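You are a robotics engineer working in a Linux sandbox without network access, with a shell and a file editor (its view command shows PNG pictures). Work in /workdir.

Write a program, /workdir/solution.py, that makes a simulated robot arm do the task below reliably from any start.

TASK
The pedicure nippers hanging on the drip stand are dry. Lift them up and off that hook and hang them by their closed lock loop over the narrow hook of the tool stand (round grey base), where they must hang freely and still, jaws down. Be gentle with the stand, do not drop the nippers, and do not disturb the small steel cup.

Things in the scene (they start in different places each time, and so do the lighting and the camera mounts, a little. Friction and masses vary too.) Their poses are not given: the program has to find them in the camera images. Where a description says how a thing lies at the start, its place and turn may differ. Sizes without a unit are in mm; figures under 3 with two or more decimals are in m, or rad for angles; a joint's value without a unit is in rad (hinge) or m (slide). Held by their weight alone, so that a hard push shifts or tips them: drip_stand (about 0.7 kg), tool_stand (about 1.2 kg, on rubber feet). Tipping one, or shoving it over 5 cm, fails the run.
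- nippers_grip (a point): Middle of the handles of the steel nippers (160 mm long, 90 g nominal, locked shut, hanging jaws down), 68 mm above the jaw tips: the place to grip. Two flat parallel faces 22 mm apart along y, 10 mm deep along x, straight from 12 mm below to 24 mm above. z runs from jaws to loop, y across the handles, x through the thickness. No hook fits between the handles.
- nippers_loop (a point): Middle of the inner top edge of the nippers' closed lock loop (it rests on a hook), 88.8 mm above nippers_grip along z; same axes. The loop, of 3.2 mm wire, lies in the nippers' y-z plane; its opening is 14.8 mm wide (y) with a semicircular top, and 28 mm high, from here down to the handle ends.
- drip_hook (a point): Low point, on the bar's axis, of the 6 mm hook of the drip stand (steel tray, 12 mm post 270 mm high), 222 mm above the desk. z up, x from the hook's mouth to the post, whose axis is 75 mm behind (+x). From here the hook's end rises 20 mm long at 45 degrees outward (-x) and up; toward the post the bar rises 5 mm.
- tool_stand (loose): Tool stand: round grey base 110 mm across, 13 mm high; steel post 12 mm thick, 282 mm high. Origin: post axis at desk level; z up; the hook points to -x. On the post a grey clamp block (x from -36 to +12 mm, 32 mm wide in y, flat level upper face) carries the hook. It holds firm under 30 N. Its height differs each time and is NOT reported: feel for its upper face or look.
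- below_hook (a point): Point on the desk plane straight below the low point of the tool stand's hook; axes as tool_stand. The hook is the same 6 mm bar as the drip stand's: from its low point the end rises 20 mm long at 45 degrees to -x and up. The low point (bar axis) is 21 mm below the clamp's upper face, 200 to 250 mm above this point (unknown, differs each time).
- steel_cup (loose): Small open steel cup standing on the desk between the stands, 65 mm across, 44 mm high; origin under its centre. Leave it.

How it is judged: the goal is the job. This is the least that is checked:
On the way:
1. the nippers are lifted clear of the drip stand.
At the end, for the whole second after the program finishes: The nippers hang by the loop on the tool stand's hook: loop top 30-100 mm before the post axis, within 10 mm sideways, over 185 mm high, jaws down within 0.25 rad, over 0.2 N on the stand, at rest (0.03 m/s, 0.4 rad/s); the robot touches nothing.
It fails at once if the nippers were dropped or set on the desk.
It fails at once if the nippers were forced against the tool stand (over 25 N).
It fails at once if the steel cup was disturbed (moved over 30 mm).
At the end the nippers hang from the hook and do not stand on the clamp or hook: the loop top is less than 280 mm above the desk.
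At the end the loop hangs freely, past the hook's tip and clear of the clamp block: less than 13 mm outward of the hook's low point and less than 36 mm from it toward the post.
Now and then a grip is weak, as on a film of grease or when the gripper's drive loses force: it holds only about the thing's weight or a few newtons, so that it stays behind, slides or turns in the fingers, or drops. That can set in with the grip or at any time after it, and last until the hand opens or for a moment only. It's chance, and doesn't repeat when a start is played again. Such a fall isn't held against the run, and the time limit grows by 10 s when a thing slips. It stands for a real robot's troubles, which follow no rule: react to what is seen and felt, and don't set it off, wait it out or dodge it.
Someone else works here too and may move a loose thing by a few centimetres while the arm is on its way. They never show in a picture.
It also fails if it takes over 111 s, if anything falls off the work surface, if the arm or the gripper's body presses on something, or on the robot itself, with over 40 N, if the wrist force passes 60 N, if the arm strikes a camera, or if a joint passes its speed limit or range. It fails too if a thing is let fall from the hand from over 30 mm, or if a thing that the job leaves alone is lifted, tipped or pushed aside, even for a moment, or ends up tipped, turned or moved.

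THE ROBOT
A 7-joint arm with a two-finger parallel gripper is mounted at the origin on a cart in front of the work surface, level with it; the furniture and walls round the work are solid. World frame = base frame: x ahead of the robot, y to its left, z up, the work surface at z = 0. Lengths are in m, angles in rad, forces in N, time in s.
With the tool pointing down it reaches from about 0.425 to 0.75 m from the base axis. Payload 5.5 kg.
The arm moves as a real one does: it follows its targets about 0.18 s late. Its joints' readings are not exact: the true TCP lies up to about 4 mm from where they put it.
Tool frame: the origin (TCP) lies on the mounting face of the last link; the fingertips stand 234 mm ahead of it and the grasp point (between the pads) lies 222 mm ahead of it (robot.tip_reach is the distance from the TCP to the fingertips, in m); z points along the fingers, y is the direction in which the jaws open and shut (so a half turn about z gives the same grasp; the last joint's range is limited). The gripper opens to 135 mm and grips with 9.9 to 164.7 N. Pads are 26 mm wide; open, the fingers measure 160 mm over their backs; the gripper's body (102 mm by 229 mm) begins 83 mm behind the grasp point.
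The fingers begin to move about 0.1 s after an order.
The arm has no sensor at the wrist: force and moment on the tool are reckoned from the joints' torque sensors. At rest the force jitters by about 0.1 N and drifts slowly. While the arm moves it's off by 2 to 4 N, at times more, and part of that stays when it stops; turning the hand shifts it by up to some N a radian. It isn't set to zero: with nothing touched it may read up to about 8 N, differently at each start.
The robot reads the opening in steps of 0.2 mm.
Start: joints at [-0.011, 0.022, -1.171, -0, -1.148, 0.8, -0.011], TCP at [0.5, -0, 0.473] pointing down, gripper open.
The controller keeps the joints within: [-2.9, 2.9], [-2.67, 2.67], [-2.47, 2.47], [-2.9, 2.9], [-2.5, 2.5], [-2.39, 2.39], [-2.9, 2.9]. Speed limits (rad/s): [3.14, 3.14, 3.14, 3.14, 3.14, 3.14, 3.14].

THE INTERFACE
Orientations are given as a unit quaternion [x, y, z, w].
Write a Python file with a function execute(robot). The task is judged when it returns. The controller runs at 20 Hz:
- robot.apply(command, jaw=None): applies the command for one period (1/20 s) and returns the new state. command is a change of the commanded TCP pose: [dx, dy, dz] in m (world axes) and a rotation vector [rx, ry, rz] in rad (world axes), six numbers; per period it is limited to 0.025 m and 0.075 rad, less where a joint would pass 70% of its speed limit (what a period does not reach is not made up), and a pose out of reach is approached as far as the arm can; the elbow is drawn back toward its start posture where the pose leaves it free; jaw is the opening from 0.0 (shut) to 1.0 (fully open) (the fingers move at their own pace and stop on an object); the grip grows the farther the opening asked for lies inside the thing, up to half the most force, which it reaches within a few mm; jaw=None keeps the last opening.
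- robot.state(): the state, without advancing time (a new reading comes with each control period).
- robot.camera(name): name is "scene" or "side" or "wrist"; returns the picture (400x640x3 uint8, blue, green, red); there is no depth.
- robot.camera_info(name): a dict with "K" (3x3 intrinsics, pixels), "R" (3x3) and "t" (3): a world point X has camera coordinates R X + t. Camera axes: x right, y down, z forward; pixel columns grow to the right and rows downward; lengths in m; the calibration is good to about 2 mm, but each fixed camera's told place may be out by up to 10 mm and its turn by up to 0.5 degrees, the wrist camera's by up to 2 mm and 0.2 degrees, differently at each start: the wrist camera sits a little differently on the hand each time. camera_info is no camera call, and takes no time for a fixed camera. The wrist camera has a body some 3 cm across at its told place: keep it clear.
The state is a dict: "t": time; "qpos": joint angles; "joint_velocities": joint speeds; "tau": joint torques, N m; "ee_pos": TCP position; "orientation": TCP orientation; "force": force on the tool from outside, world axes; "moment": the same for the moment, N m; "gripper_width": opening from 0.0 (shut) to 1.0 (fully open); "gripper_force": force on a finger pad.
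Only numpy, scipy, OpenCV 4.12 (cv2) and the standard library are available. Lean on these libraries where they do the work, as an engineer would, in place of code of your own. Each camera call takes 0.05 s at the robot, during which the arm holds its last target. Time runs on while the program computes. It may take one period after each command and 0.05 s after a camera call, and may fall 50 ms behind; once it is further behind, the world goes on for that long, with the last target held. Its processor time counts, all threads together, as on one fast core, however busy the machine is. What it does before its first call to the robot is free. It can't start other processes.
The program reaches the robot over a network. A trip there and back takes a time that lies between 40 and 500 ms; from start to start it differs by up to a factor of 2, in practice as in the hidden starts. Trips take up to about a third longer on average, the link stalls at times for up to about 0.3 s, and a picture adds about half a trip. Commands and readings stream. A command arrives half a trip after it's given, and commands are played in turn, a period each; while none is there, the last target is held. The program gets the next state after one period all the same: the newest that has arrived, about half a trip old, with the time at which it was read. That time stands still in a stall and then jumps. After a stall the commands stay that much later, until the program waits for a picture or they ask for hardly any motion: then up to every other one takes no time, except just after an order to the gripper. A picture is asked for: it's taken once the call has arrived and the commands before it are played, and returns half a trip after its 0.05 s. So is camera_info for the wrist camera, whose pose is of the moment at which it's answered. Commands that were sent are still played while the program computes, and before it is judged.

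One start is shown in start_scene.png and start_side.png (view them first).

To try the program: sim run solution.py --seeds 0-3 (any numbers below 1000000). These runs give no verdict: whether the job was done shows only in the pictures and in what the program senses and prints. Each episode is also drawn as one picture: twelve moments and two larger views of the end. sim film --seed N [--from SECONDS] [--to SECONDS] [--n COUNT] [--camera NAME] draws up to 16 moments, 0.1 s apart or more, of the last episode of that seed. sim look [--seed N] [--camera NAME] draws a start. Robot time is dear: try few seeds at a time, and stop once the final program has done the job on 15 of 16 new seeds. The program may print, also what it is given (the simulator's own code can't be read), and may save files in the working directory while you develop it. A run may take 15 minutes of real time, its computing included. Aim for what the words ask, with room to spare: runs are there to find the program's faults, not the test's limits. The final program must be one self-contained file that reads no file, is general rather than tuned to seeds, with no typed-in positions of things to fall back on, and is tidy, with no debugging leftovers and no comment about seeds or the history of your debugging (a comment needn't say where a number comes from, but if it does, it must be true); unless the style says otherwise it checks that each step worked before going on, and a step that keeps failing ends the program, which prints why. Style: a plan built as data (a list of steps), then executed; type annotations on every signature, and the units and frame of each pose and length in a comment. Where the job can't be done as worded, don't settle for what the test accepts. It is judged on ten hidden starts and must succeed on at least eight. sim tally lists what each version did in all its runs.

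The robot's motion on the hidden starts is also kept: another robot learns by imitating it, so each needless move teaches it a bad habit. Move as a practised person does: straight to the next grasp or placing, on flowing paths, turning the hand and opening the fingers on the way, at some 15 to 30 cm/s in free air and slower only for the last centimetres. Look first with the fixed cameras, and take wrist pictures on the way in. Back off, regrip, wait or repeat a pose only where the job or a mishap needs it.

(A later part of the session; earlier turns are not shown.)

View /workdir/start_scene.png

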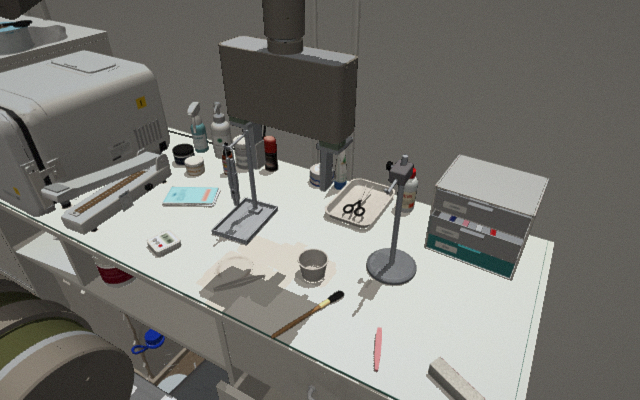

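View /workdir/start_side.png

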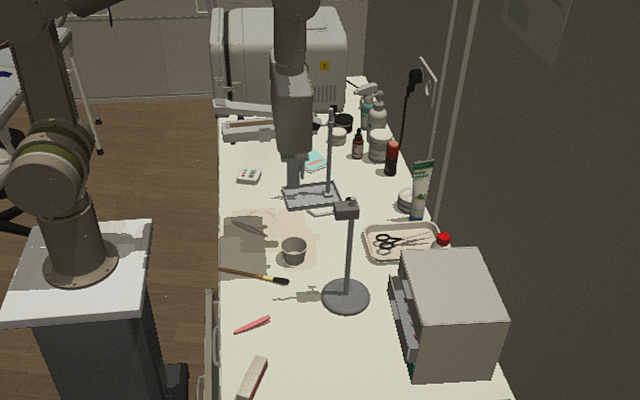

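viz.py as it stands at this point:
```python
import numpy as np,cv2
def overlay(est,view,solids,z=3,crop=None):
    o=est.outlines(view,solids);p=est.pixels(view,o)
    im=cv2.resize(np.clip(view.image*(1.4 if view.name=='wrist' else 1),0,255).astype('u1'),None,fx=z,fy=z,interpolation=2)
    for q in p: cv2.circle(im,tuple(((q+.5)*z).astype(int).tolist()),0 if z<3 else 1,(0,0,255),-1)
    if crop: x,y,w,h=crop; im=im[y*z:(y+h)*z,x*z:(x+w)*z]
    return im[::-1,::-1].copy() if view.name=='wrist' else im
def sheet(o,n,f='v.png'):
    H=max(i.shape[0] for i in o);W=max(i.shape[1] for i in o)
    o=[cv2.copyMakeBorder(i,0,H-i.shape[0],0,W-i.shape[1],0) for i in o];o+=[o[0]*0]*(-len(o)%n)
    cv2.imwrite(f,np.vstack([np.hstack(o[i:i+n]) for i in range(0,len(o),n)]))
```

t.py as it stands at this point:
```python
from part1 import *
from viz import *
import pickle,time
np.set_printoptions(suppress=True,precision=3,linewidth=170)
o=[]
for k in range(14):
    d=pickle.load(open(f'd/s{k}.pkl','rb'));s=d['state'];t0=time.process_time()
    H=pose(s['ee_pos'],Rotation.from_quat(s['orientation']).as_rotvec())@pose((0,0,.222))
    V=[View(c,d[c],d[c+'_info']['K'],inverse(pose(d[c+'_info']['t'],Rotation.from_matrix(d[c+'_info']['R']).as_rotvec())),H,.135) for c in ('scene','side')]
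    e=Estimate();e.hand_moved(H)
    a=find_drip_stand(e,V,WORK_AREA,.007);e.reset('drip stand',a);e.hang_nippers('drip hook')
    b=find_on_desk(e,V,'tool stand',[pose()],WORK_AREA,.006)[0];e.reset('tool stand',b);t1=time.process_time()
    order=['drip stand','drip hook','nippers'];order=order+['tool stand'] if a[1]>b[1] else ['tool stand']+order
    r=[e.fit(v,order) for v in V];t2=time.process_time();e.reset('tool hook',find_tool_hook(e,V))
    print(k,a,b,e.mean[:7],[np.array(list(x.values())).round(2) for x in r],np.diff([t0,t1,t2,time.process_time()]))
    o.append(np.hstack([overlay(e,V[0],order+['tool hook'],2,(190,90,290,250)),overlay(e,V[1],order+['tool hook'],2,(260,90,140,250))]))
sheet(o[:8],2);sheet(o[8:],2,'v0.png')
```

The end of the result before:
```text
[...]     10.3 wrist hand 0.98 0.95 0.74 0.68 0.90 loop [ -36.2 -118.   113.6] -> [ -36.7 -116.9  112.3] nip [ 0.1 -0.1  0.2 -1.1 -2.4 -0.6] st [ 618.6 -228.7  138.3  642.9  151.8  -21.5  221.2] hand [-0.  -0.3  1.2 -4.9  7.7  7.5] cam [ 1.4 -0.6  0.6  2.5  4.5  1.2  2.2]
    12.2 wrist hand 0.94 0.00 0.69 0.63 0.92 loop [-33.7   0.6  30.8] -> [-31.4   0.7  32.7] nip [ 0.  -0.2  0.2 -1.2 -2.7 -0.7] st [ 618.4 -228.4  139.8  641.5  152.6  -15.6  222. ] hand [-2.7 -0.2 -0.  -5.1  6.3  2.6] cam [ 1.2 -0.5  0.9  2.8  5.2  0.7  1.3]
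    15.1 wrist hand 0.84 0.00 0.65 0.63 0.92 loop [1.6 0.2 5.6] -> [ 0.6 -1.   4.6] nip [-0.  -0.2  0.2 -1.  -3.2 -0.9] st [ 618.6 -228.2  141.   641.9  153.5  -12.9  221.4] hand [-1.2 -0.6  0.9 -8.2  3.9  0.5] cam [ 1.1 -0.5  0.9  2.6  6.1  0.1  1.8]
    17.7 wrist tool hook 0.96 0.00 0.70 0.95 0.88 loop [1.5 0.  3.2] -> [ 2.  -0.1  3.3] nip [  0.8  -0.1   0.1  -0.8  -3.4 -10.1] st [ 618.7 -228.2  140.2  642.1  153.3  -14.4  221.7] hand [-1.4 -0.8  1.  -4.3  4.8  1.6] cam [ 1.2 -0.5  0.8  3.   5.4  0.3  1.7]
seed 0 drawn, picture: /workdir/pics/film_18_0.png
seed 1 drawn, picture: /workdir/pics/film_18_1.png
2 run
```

```bash
cd /workdir; cat > show.py <<'E'
from part1 import *
from viz import *
import pickle,sys
def load(k):
    R=pickle.load(open(f'd/r{k}.pkl','rb'));out={}
    for f in R['fits']:
        e=Estimate();e.mean,e.covariance,e.holder,e.held,e.hand=f['mean'],f['cov'],f['holder'],f['held'],f['hand'];out[f['pic']]=(e,View(*R['pics'][f['pic']]['args']),f)
    return R,list(out.values())
if __name__=='__main__':
    R,F=load(sys.argv[1]);z=int(sys.argv[2])
    sheet([overlay(e,v,f['solids']+list(FINGERS),z,(190,20,300,290) if z>1 else None) for e,v,f in F if v.name=='wrist' or z==1],3)
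E
python3 show.py 0 2
cat > t.py <<'E'
from part1 import *
import pickle
np.set_printoptions(suppress=True,precision=1,linewidth=170)
R=pickle.load(open('d/r0.pkl','rb'))
for p in R['pics']: print(p['args'][0],p['state']['t'],(p['args'][4]-p['target'])[:3,3]*1e3,turn_between(p['target'],p['args'][4])*1e3,p['state']['joint_velocities']*1e3)
for s,c,j in R['log'][20::2]:
    H=pose(s['ee_pos'],Rotation.from_quat(s['orientation']).as_rotvec())@pose((0,0,.222))
    print('%.2f'%s['t'],H[:3,3]*1e3,c[:3]*1e3,'%.1f %.1f %.1f'%(j*135,s['gripper_width']*135,s['gripper_force']),s['force'])
E
python3 t.py
```

View /workdir/pics/film_18_0.png

View /workdir/v.png

```text
scene 0.65 [-0.  0. -0.] [0. 0. 0.] [-0.   0.1 -0.2 -0.3 -0.1 -0.4  0.1]
side 1.1 [-0. -0. -0.] [-0.   0.1 -0. ] [ 0.2  0.6 -0.2  0.7 -0.5 -2.1  0.6]
wrist 3.5417 [-0.1 -0.3  0.6] [-0.1 -0.2 -0.8] [ 3.4 -0.6 -4.6 -4.9  4.1 -1.7  2.3]
wrist 7.0917 [ 0.2 -0.   0.7] [-0.3 -1.2  0.2] [ 0.8  1.1  1.4 -0.6  0.3  1.1  0.5]
wrist 10.1 [-0.5 -0.1 -0.4] [-0.7  0.9  0.2] [-8.2 -4.3  0.1  7.8 15.7 11.4 -2.3]
wrist 12.125 [0.3 0.  1.5] [-0.6 -1.7  0.7] [-1.6  6.5 -4.3  0.8  0.5 -0.1 -1.3]
side 12.6 [0.1 0.2 0.7] [ 0.5 -0.8  0.5] [-0.4  1.   0.   0.  -0.7  0.4 -0.1]
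wrist 14.9917 [ 0.3 -0.4  1. ] [-0.6 -1.5 -0.4] [-0.  -0.8 -1.3  2.5  0.8 -0.5 -0.6]
side 15.5333 [ 0.3 -0.2  0.9] [-0.2 -1.6 -0.3] [ 0.4  0.3 -0.5 -0.2  0.2 -0.7 -0.4]
wrist 17.6083 [0.5 0.1 0.3] [ 0.6 -1.6 -0.1] [ 0.5 -2.6  4.1 -2.7 -1.8  3.7  1.4]
2.51 [501.3  86.3 236. ] [-2.3  4.1 -3.9] 64.0 90.5 0.0 [ 1.8 -0.4 -2.3]
2.60 [500.2 100.  230.5] [-0.4  0.8 -0.8] 64.0 86.3 0.0 [ 1.7  0.6 -2.5]
2.66 [499.3 109.7 225.4] [0. 0. 0.] 64.0 82.4 0.0 [ 0.7  1.3 -1.6]
2.79 [498.4 130.6 212.3] [0. 0. 0.] 64.0 73.4 0.0 [ 1.   1.7 -1.6]
2.90 [500.  145.2 204. ] [0. 0. 0.] 64.0 66.2 0.0 [ 2.   2.2 -2.8]
2.98 [501.  152.9 200.1] [0. 0. 0.] 64.0 64.3 0.0 [ 1.   2.8 -3.2]
3.70 [503.6 162.4 197.6] [ 0.3 -0.1 -1.6] 57.0 64.0 0.0 [ 0.4  1.3 -2. ]
3.76 [503.7 162.4 197.6] [ 1.5 -0.3 -6.6] 50.0 64.0 0.0 [ 0.4  1.3 -2.1]
3.90 [503.7 162.5 197.7] [  2.8  -0.5 -11.6] 43.0 64.0 0.0 [ 0.4  0.9 -2. ]
3.98 [503.7 162.5 197.7] [  3.7  -0.6 -10.5] 40.0 64.0 0.0 [ 0.4  1.1 -1.9]
4.10 [504.4 162.6 196.8] [ 4.1 -0.6 -5.8] 40.0 58.2 0.0 [ 0.3  1.5 -1.3]
4.15 [505.8 162.7 195.1] [ 4.1 -0.5 -2.7] 40.0 54.9 0.0 [ 0.9  2.9 -0.8]
4.33 [516.7 161.6 183.4] [ 2.9 -0.4 -1.7] 40.0 45.2 0.0 [-1.5  2.  -1.6]
4.40 [526.  160.3 174. ] [ 1.1 -0.1 -0.6] 40.0 41.4 0.0 [ 0.5  1.3 -2.7]
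4.47 [536.6 158.7 165.5] [ 0.1 -0.  -0.1] 40.0 40.3 0.0 [ 1.4  1.5 -2.8]
4.62 [553.2 160.1 155.1] [0. 0. 0.] 40.0 40.0 0.0 [-0.5  1.9 -1.8]
4.70 [560.  160.3 148.8] [0. 0. 0.] 40.0 40.0 0.0 [ 1.4  2.2 -1. ]
4.79 [565.5 159.2 143.5] [0. 0. 0.] 40.0 40.0 0.0 [ 0.6  1.7 -2.8]
4.92 [569.3 157.1 139.2] [0. 0. 0.] 36.5 40.0 0.0 [ 0.1  2.  -2.8]
5.03 [570.4 156.1 137.8] [0. 0. 0.] 29.5 40.0 0.0 [-1.3  1.8 -2.9]
5.10 [570.8 155.8 137.6] [0. 0. 0.] 22.5 40.0 0.0 [-1.   1.5 -2.2]
5.20 [571.1 155.8 137.6] [0. 0. 0.] 15.5 40.0 0.0 [-1.5  0.9 -2. ]
5.30 [571.4 156.  137.8] [0. 0. 0.] 14.0 38.5 0.0 [-0.9  1.2 -1.8]
5.42 [571.6 156.2 137.9] [0. 0. 0.] 14.0 31.6 0.0 [-1.3  1.2 -1.6]
5.50 [571.7 156.4 138. ] [0. 0. 0.] 14.0 25.5 0.0 [-1.1  1.  -2. ]
5.57 [571.8 156.5 138. ] [0. 0. 0.] 14.0 21.6 69.2 [-0.8  1.2 -1.9]
5.72 [571.9 156.8 138.1] [0.  0.1 0.2] 14.0 21.4 82.3 [-0.5  0.5 -2.4]
5.81 [572.  157.  138.2] [0.  0.2 1. ] 14.0 21.4 82.3 [-0.8  1.4 -2.7]
5.92 [572.1 157.3 138.3] [0.  0.4 1.7] 14.0 21.4 82.3 [-0.2  0.9 -3. ]
6.03 [572.1 157.4 138. ] [0.  0.3 1.4] 14.0 21.4 82.3 [-0.1  1.5 -1.6]
6.11 [571.9 156.9 137.8] [0.  0.1 0.6] 14.0 21.4 82.3 [ 1.1  2.6 -0.3]
6.22 [571.5 156.  137.6] [0.  0.  0.1] 14.0 21.4 82.3 [3.5 3.5 2.5]
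6.32 [570.7 153.4 137.1] [0. 0. 0.] 14.0 21.9 7.4 [ 1.3  3.5 -2.2]
6.40 [570.8 152.4 139.3] [0. 0. 0.] 14.0 21.9 6.0 [ 1.7  1.  -2.6]
6.48 [571.6 153.  143.1] [0. 0. 0.] 14.0 21.9 5.9 [ 1.5  1.9 -1.7]
6.62 [571.8 153.5 147. ] [0. 0. 0.] 14.0 21.4 82.4 [ 0.9  1.7 -2.4]
7.24 [571.4 154.8 147.9] [-0.2  0.   0.2] 14.0 21.4 82.3 [ 0.7  2.8 -3.3]
7.36 [571.4 154.8 147.9] [-0.7  0.2  0.7] 14.0 21.4 82.3 [ 0.7  2.6 -3.4]
7.46 [571.4 154.8 147.9] [-1.2  0.3  1.2] 14.0 21.4 82.4 [ 0.7  2.6 -3.3]
7.54 [571.4 154.8 147.9] [-1.3  0.3  1.4] 14.0 21.4 82.4 [ 0.9  2.8 -3.3]
7.62 [571.5 154.8 147.9] [-1.3  0.3  1.4] 14.0 21.4 82.4 [ 1.3  2.3 -3.6]
7.73 [570.7 154.8 147.7] [-1.6  0.3  1.3] 14.0 21.4 82.4 [ 1.7  3.1 -4.2]
7.80 [569.8 154.5 147.5] [-2.6  0.4  0.9] 14.0 21.4 82.4 [ 2.1  2.8 -3.4]
7.94 [567.8 155.3 150.8] [-3.8 -0.2  1. ] 14.0 21.4 82.4 [ 1.9  1.2 -4. ]
8.06 [565.9 156.3 156. ] [-3.3 -3.6  3.7] 14.0 21.4 82.3 [ 2.9  1.9 -2.8]
8.15 [564.  157.2 160.2] [-1.7 -8.2  7.2] 14.0 21.4 82.3 [ 1.8  1.5 -2.8]
8.26 [561.2 158.5 164.9] [ -0.8 -10.8   8.4] 14.0 21.4 82.3 [ 1.6  1.1 -1.9]
8.35 [556.5 158.8 166.6] [ -0.5 -11.5   7.6] 14.0 21.4 82.4 [ 1.9  0.6 -2.4]
8.45 [550.  156.5 169.4] [ -0.3 -11.4   6.3] 14.0 21.4 82.4 [ 1.1  3.6 -3.7]
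8.55 [545.6 147.7 179.2] [ -0.  -10.5   4.7] 14.0 21.4 82.3 [ 1.1  4.2 -2.9]
8.66 [540.  131.7 190.2] [ 0.2 -9.4  3.2] 14.0 21.4 82.3 [ 0.4  2.1 -2.5]
8.76 [536.4 113.7 200.1] [ 0.3 -8.6  2.1] 14.0 21.4 82.3 [ 2.2  1.5 -4.6]
8.84 [535.   98.1 210.8] [ 0.4 -8.   1.3] 14.0 21.4 82.4 [ 1.1  2.1 -2.2]
8.93 [533.8  81.  221.3] [ 0.5 -7.   0.6] 14.0 21.4 82.3 [-0.2  1.  -2.7]
9.05 [532.5  60.8 231.1] [ 0.3 -4.2  0.2] 14.0 21.4 82.4 [-0.2  1.2 -3.6]
9.16 [531.6  44.4 237.1] [ 0.1 -1.1  0. ] 14.0 21.4 82.4 [ 1.5  2.4 -2.4]
9.24 [531.2  35.1 240.1] [ 0. -0.  0.] 14.0 21.4 82.3 [ 0.3  2.9 -2.2]
9.32 [531.5  25.8 242.2] [0. 0. 0.] 14.0 21.4 82.3 [ 1.1  2.6 -1.8]
9.45 [533.5  12.7 245.6] [0. 0. 0.] 14.0 21.4 82.3 [ 0.1  1.1 -2.9]
9.53 [535.8   7.2 248.4] [0. 0. 0.] 14.0 21.4 82.3 [ 2.3  0.6 -2.1]
10.27 [539.9  -0.1 256.4] [-0.  -0.3 -0.1] 14.0 21.4 82.4 [ 0.8  1.2 -2.2]
10.38 [540.   -0.1 256.5] [-0.1 -3.3 -1.4] 14.0 21.4 82.3 [ 0.8  1.3 -1.8]
10.48 [540.1  -0.1 256.6] [-0.3 -8.3 -3.6] 14.0 21.4 82.3 [ 0.9  1.7 -2.1]
10.57 [540.2  -0.1 256.9] [ -0.2 -11.2  -5.1] 14.0 21.4 82.3 [ 1.1  1.6 -1.7]
10.68 [540.5  -0.6 257.4] [  0.2 -11.3  -5.7] 14.0 21.4 82.3 [ 2.4  2.1 -2.2]
10.78 [540.8  -3.9 258.8] [  0.7 -11.   -6.3] 14.0 21.4 82.3 [-0.5  2.9 -2.2]
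10.87 [541.6 -12.5 259.3] [  1.4 -10.4  -7.1] 14.0 21.4 82.3 [-0.   3.1 -0.6]
10.98 [540.9 -28.7 251.3] [ 1.9 -8.7 -7.1] 14.0 21.4 82.3 [ 1.3  2.3 -3.5]
11.07 [540.7 -44.4 244.9] [ 1.5 -4.9 -4.6] 14.0 21.4 82.3 [-0.8  2.4 -4.5]
11.17 [541.6 -62.8 237.7] [ 0.5 -1.3 -1.3] 14.0 21.4 82.3 [ 0.   1.4 -3.3]
11.21 [542.2 -71.4 233.3] [ 0. -0. -0.] 14.0 21.4 82.3 [ 0.5  2.1 -2.2]
11.32 [544.6 -94.  220.1] [0. 0. 0.] 14.0 21.4 82.3 [ 1.2  0.7 -3. ]
11.48 [ 550.2 -124.1  199. ] [0. 0. 0.] 14.0 21.4 82.4 [ 0.2  0.3 -4. ]
11.56 [ 552.3 -132.8  192.1] [0. 0. 0.] 14.0 21.4 82.4 [ 0.7  1.3 -3.3]
12.62 [ 551.6 -138.4  173.1] [ 0.1  0.  -0. ] 14.0 21.4 82.3 [ 1.   2.1 -2.8]
12.76 [ 551.5 -138.4  173.1] [ 0.6  0.1 -0.1] 14.0 21.4 82.3 [ 1.1  2.2 -2.7]
12.87 [ 551.5 -138.4  173.1] [ 1.4  0.2 -0.3] 14.0 21.4 82.4 [ 1.1  2.2 -2.8]
12.92 [ 551.5 -138.4  173.1] [ 2.   0.3 -0.4] 14.0 21.4 82.4 [ 1.1  2.1 -2.8]
13.06 [ 551.5 -138.4  173.1] [ 2.   0.3 -0.4] 14.0 21.4 82.4 [ 1.   2.4 -2. ]
13.16 [ 551.3 -138.2  171.7] [ 1.8  0.2 -0.7] 14.0 21.4 82.3 [ 1.1  2.  -2.3]
13.22 [ 551.7 -137.7  170.6] [ 1.5  0.1 -1.2] 14.0 21.4 82.3 [ 0.8  0.7 -2.3]
13.34 [ 554.2 -135.1  168.3] [ 1.4  0.1 -1.4] 14.0 21.4 82.3 [-2.3  1.2 -2.9]
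13.45 [ 558.4 -135.2  169.2] [ 1.4  0.1 -1.4] 14.0 21.4 82.3 [-1.5  2.9 -2.1]
13.56 [ 562.2 -136.   168.9] [ 1.4  0.1 -1.4] 14.0 21.4 82.3 [-0.3  1.9 -2.9]
13.66 [ 565.8 -136.   167.8] [ 1.3  0.1 -1.5] 14.0 21.4 82.3 [ 0.3  0.3 -3.2]
13.72 [ 568.  -135.9  166.7] [ 0.8  0.1 -1.7] 14.0 21.4 82.4 [ 1.6  1.6 -3.4]
13.87 [ 572.3 -135.8  163.3] [ 0.2  0.  -1.7] 14.0 21.4 82.3 [-0.5  2.7 -1.5]
13.97 [ 575.2 -135.7  160.7] [ 0.   0.  -1.1] 14.0 21.4 82.3 [-1.6  2.4 -1.7]
14.07 [ 578.  -135.7  157.9] [-0.   0.  -0.3] 14.0 21.4 82.4 [-0.2  2.3 -2.6]
14.12 [ 579.5 -135.8  156.5] [ 0.  0. -0.] 14.0 21.4 82.3 [ 0.3  2.6 -2.6]
14.26 [ 582.4 -137.1  154.2] [0. 0. 0.] 14.0 21.4 82.4 [-0.3  2.3 -2.3]
14.35 [ 583.5 -138.6  152.9] [0. 0. 0.] 14.0 21.4 82.4 [ 1.   1.5 -2.3]
14.46 [ 582.7 -138.5  148.8] [0. 0. 0.] 14.0 21.4 82.3 [ 0.6  0.5 -3.2]
15.58 [ 582.9 -135.7  145.5] [0. 0. 0.] 17.5 21.4 82.3 [ 0.6  0.5 -0.9]
15.68 [ 582.9 -135.7  145.5] [0. 0. 0.] 24.5 21.4 82.4 [ 0.9  0.6 -0.9]
15.71 [ 582.9 -135.7  145.5] [0. 0. 0.] 31.5 21.4 82.3 [ 0.8  0.7 -0.8]
15.88 [ 582.9 -135.7  145.5] [0. 0. 0.] 34.0 21.4 82.4 [ 0.7  0.6 -0.8]
15.96 [ 582.9 -135.7  145.5] [0. 0. 0.] 34.0 21.6 60.8 [ 0.8  0.7 -0.7]
16.07 [ 582.8 -135.6  145.3] [0. 0. 0.] 34.0 25.2 0.0 [ 0.6  1.  -2.5]
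16.18 [ 582.8 -135.5  145.2] [-0.7 -0.1  1.4] 41.0 32.1 0.0 [ 0.5  1.  -2.4]
16.28 [ 582.8 -135.5  145.1] [-2.9 -0.3  5.7] 48.0 33.8 0.0 [ 0.3  1.2 -2.3]
16.37 [ 582.8 -135.5  145.1] [-5.  -0.5  9.9] 55.0 33.9 0.0 [ 0.3  1.1 -2.1]
16.44 [ 582.8 -135.5  145.1] [-4.8 -0.5  9.7] 62.0 33.9 0.0 [ 0.3  1.1 -2.3]
16.52 [ 582.8 -135.5  145.1] [-2.7 -0.3  5.4] 64.0 35.3 0.0 [ 0.4  1.2 -2.2]
16.68 [ 581.2 -135.3  145.9] [-0.6 -0.1  1.3] 64.0 45.6 0.0 [ 1.1  1.2 -2.4]
16.76 [ 574.8 -134.9  147.5] [-0. -0.  0.] 64.0 49.5 0.0 [ 1.4  2.4 -5. ]
16.84 [ 564.5 -135.   154. ] [0. 0. 0.] 64.0 55.0 0.0 [ 2.   2.  -1.3]
16.97 [ 544.9 -136.9  167.3] [0. 0. 0.] 64.0 62.6 0.0 [-0.4  1.5 -1.3]
17.06 [ 532.9 -138.7  175.2] [0. 0. 0.] 64.0 63.8 0.0 [ 0.9  2.5 -1.1]
```

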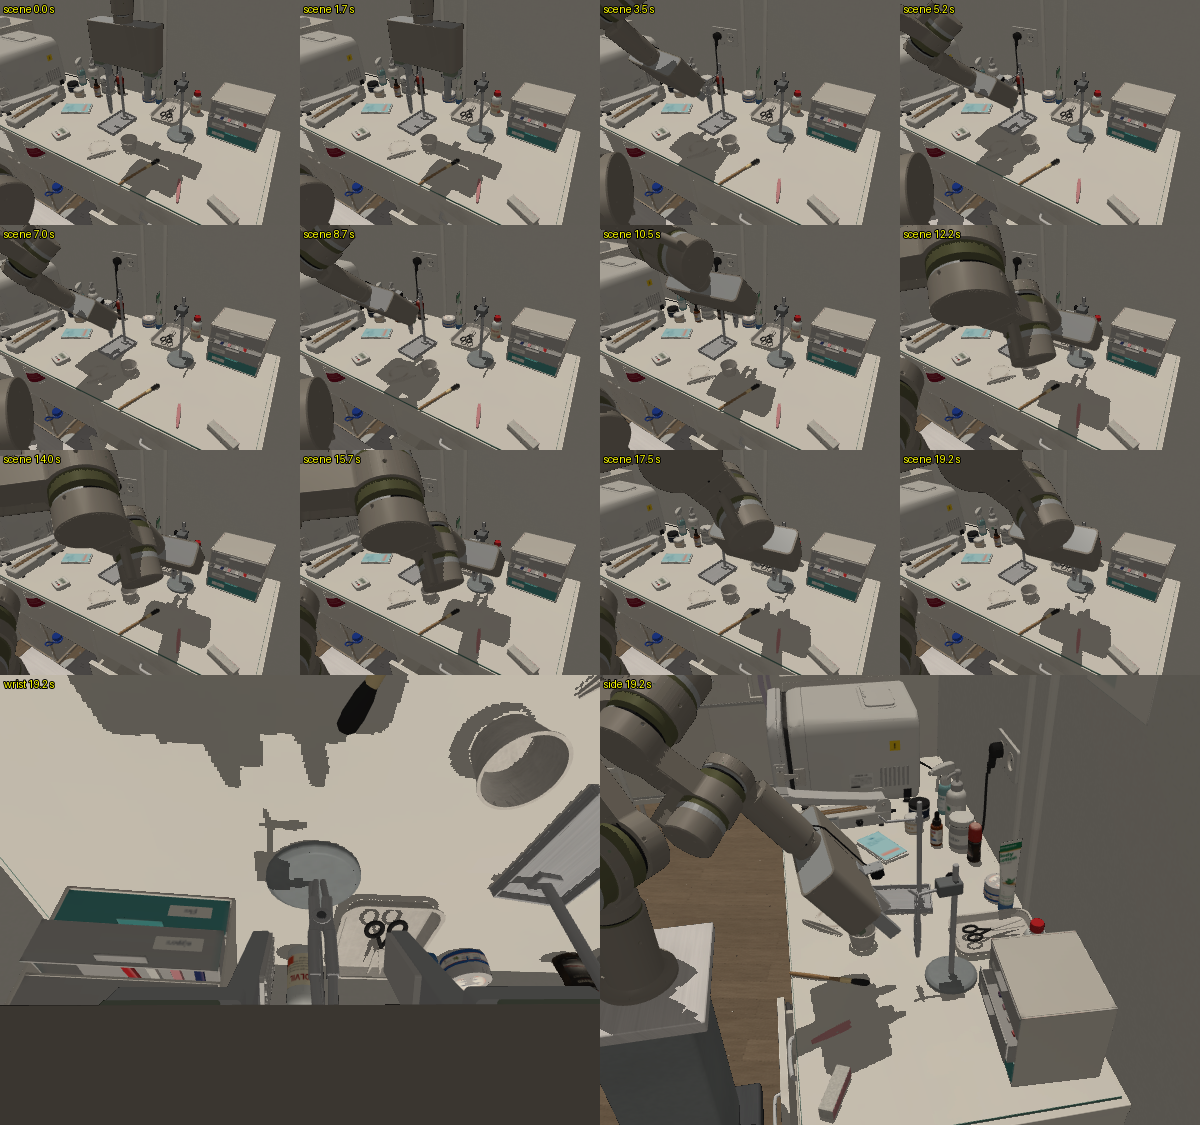

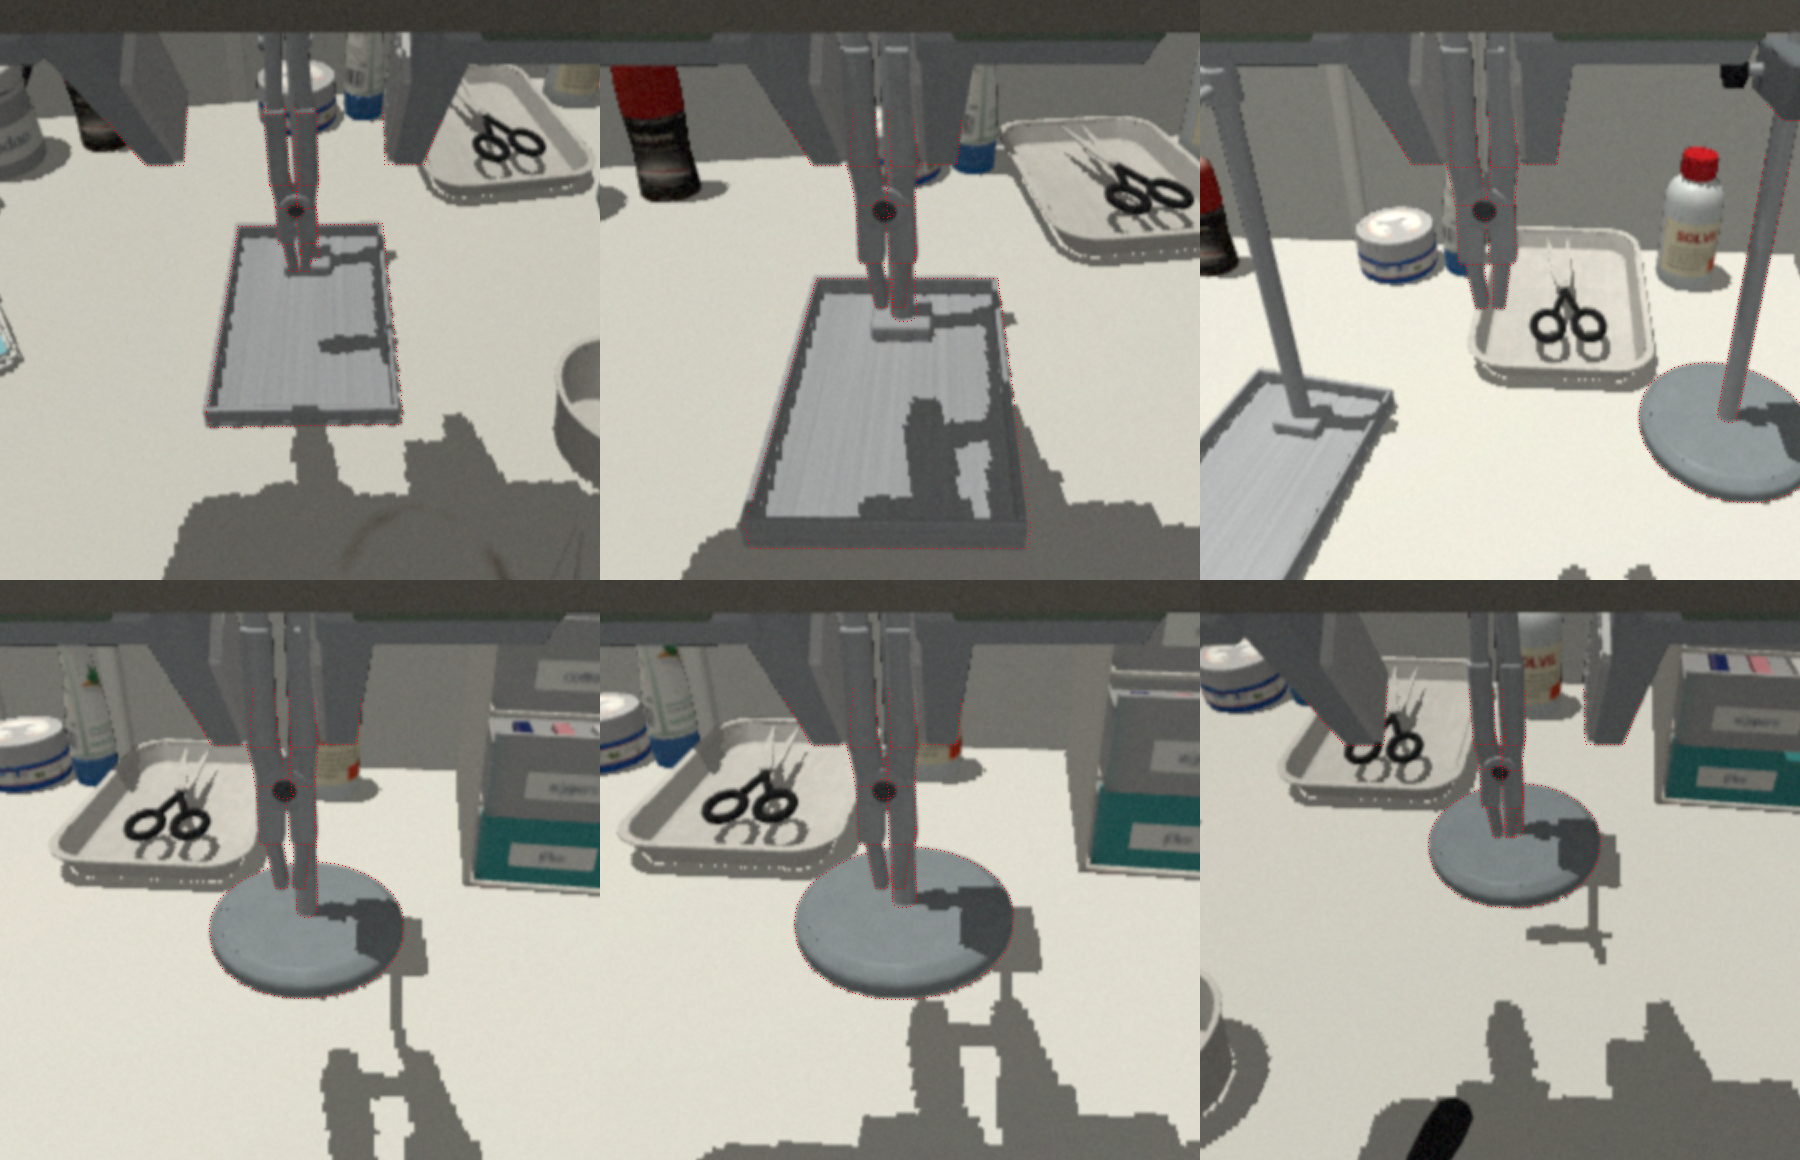

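```bash
cd /workdir; cat > trk.py <<'E'
from part1 import *
from viz import sheet
import pickle,kin,sys
R=pickle.load(open(f'd/r{sys.argv[1]}.pkl','rb'))
s0=R['pics'][0]['state'];p=s0['ee_pos'].copy();Q=Rotation.from_quat(s0['orientation']);q=s0['qpos'].copy();C=[]
for s,c,j in R['log']:
    p=p+c[:3];Q=Rotation.from_rotvec(c[3:])*Q;q=kin.ik(q,p,Q.as_matrix(),.02);C.append(q)
C=np.array(C);A=np.array([s['qpos'] for s,_,_ in R['log']]);T=np.array([s['t'] for s,_,_ in R['log']])
o=[];col=[(255,0,0),(0,160,0),(0,0,255),(200,200,0),(200,0,200),(0,160,255),(0,0,0)]
for a,b,sc in ((5.55,7.2,6000),(7.2,8.4,4000),(12.6,15.7,2500)):
    m=np.where((T>a)&(T<b))[0];im=np.full((700,640,3),255,'u1')
    for j in range(7):
        for t,v,th in ((T[m]-T[m[0]],A[m,j]-A[m[0],j],2),(np.arange(len(m))*.05+.5,C[m,j]-C[m[0],j],1)):
            cv2.polylines(im,[np.c_[t*600/(b-a),350-v*sc].astype('i4')],False,col[j],th,16)
    o.append(im)
for p in R['pics'][2:]:
    if p['args'][0]=='side': o.append(cv2.resize(p['args'][1][160:300,260:388],None,fx=5,fy=5,interpolation=2))
sheet(o,3)
E
python3 trk.py 0
```

View /workdir/v.png

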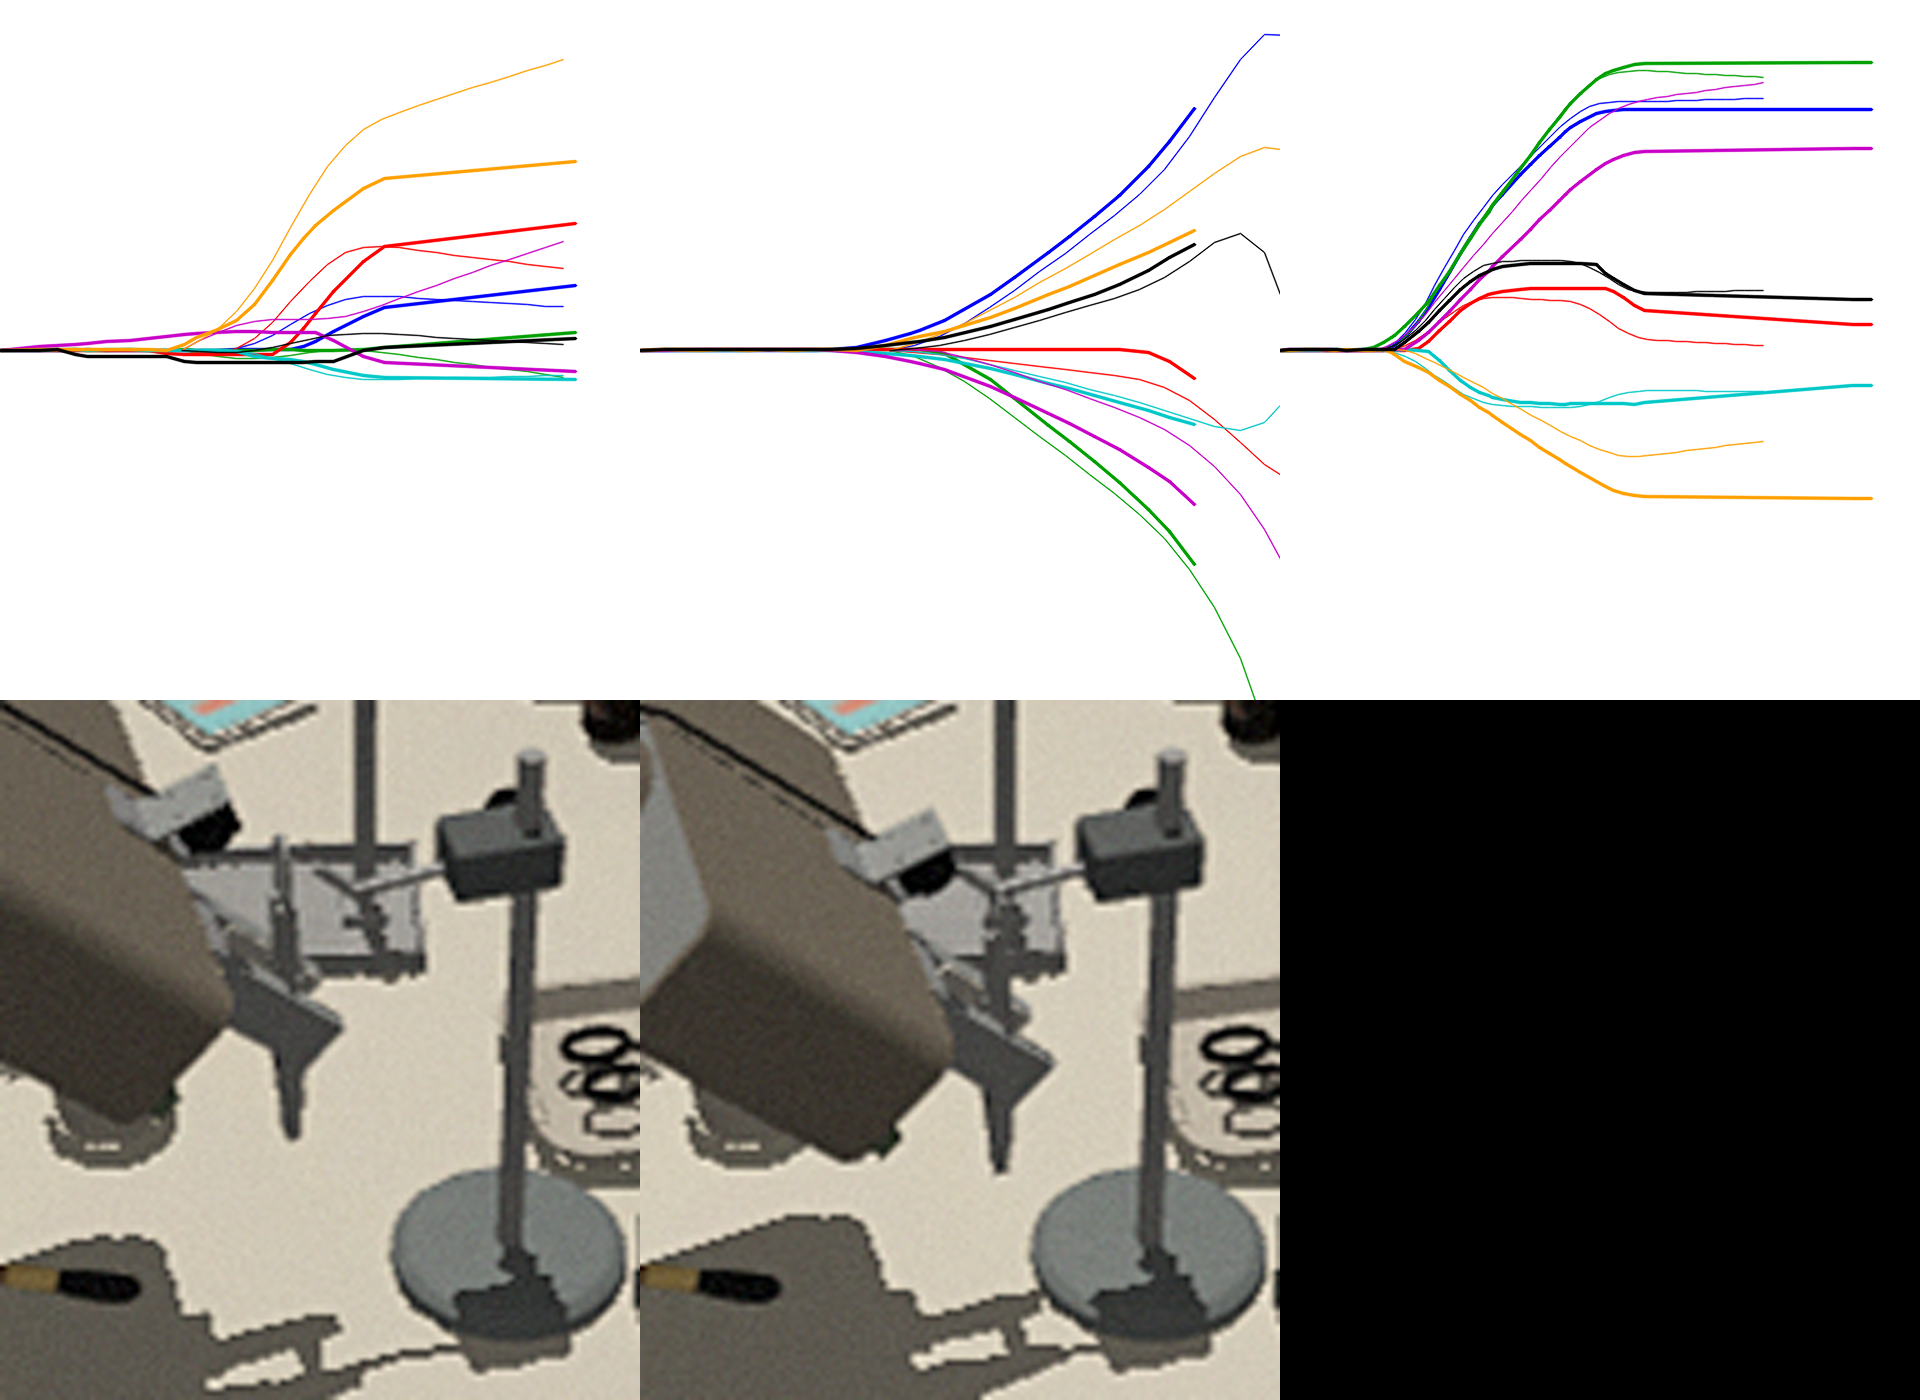

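```bash
cd /workdir; cat > t.py <<'E'
from part1 import *
from viz import *
import pickle
o=[]
def show(im,M):
    c=project(M,np.array([[-.05,0,-.09]]))[0].astype(int);x,y=c-40;z=7
    a=cv2.resize(im[y:y+80,x:x+80],None,fx=z,fy=z,interpolation=2)
    for X in (-.03,-.05,-.07,-.09):
        for Z in (-.07,-.09,-.11):
            p=(project(M,np.array([[X,0,Z]]))[0]-(x,y)+.5)*z;cv2.circle(a,tuple(p.astype(int).tolist()),3,(0,255,0) if (X,Z)==(-.03,-.07) else (0,0,255),-1)
    o.append(a)
for k in (0,1):
  P=pickle.load(open(f'd/p{k}.pkl','rb'))[0]
  for j in (1,4,5,8)[k*3:]:
    p=P[j];s=p['state'];i=p['info'];H=pose(s['ee_pos'],Rotation.from_quat(s['orientation']).as_rotvec())@pose((0,0,.222))
    show(p['im'],i['K']@np.c_[i['R'],i['t']]@H)
from show import load
R,F=load(0)
v=View(*R['pics'][8]['args']);e=F[-2][0];show(R['pics'][8]['args'][1],e.camera_matrix(v)@e.frame('hand',v))
sheet(o,3)
E
python3 t.py; sim film --seed 0 --from 5.6 --to 8.6 --n 12 --camera side
```

View /workdir/v.png

```text
picture: /workdir/pics/part_0_0.png
```

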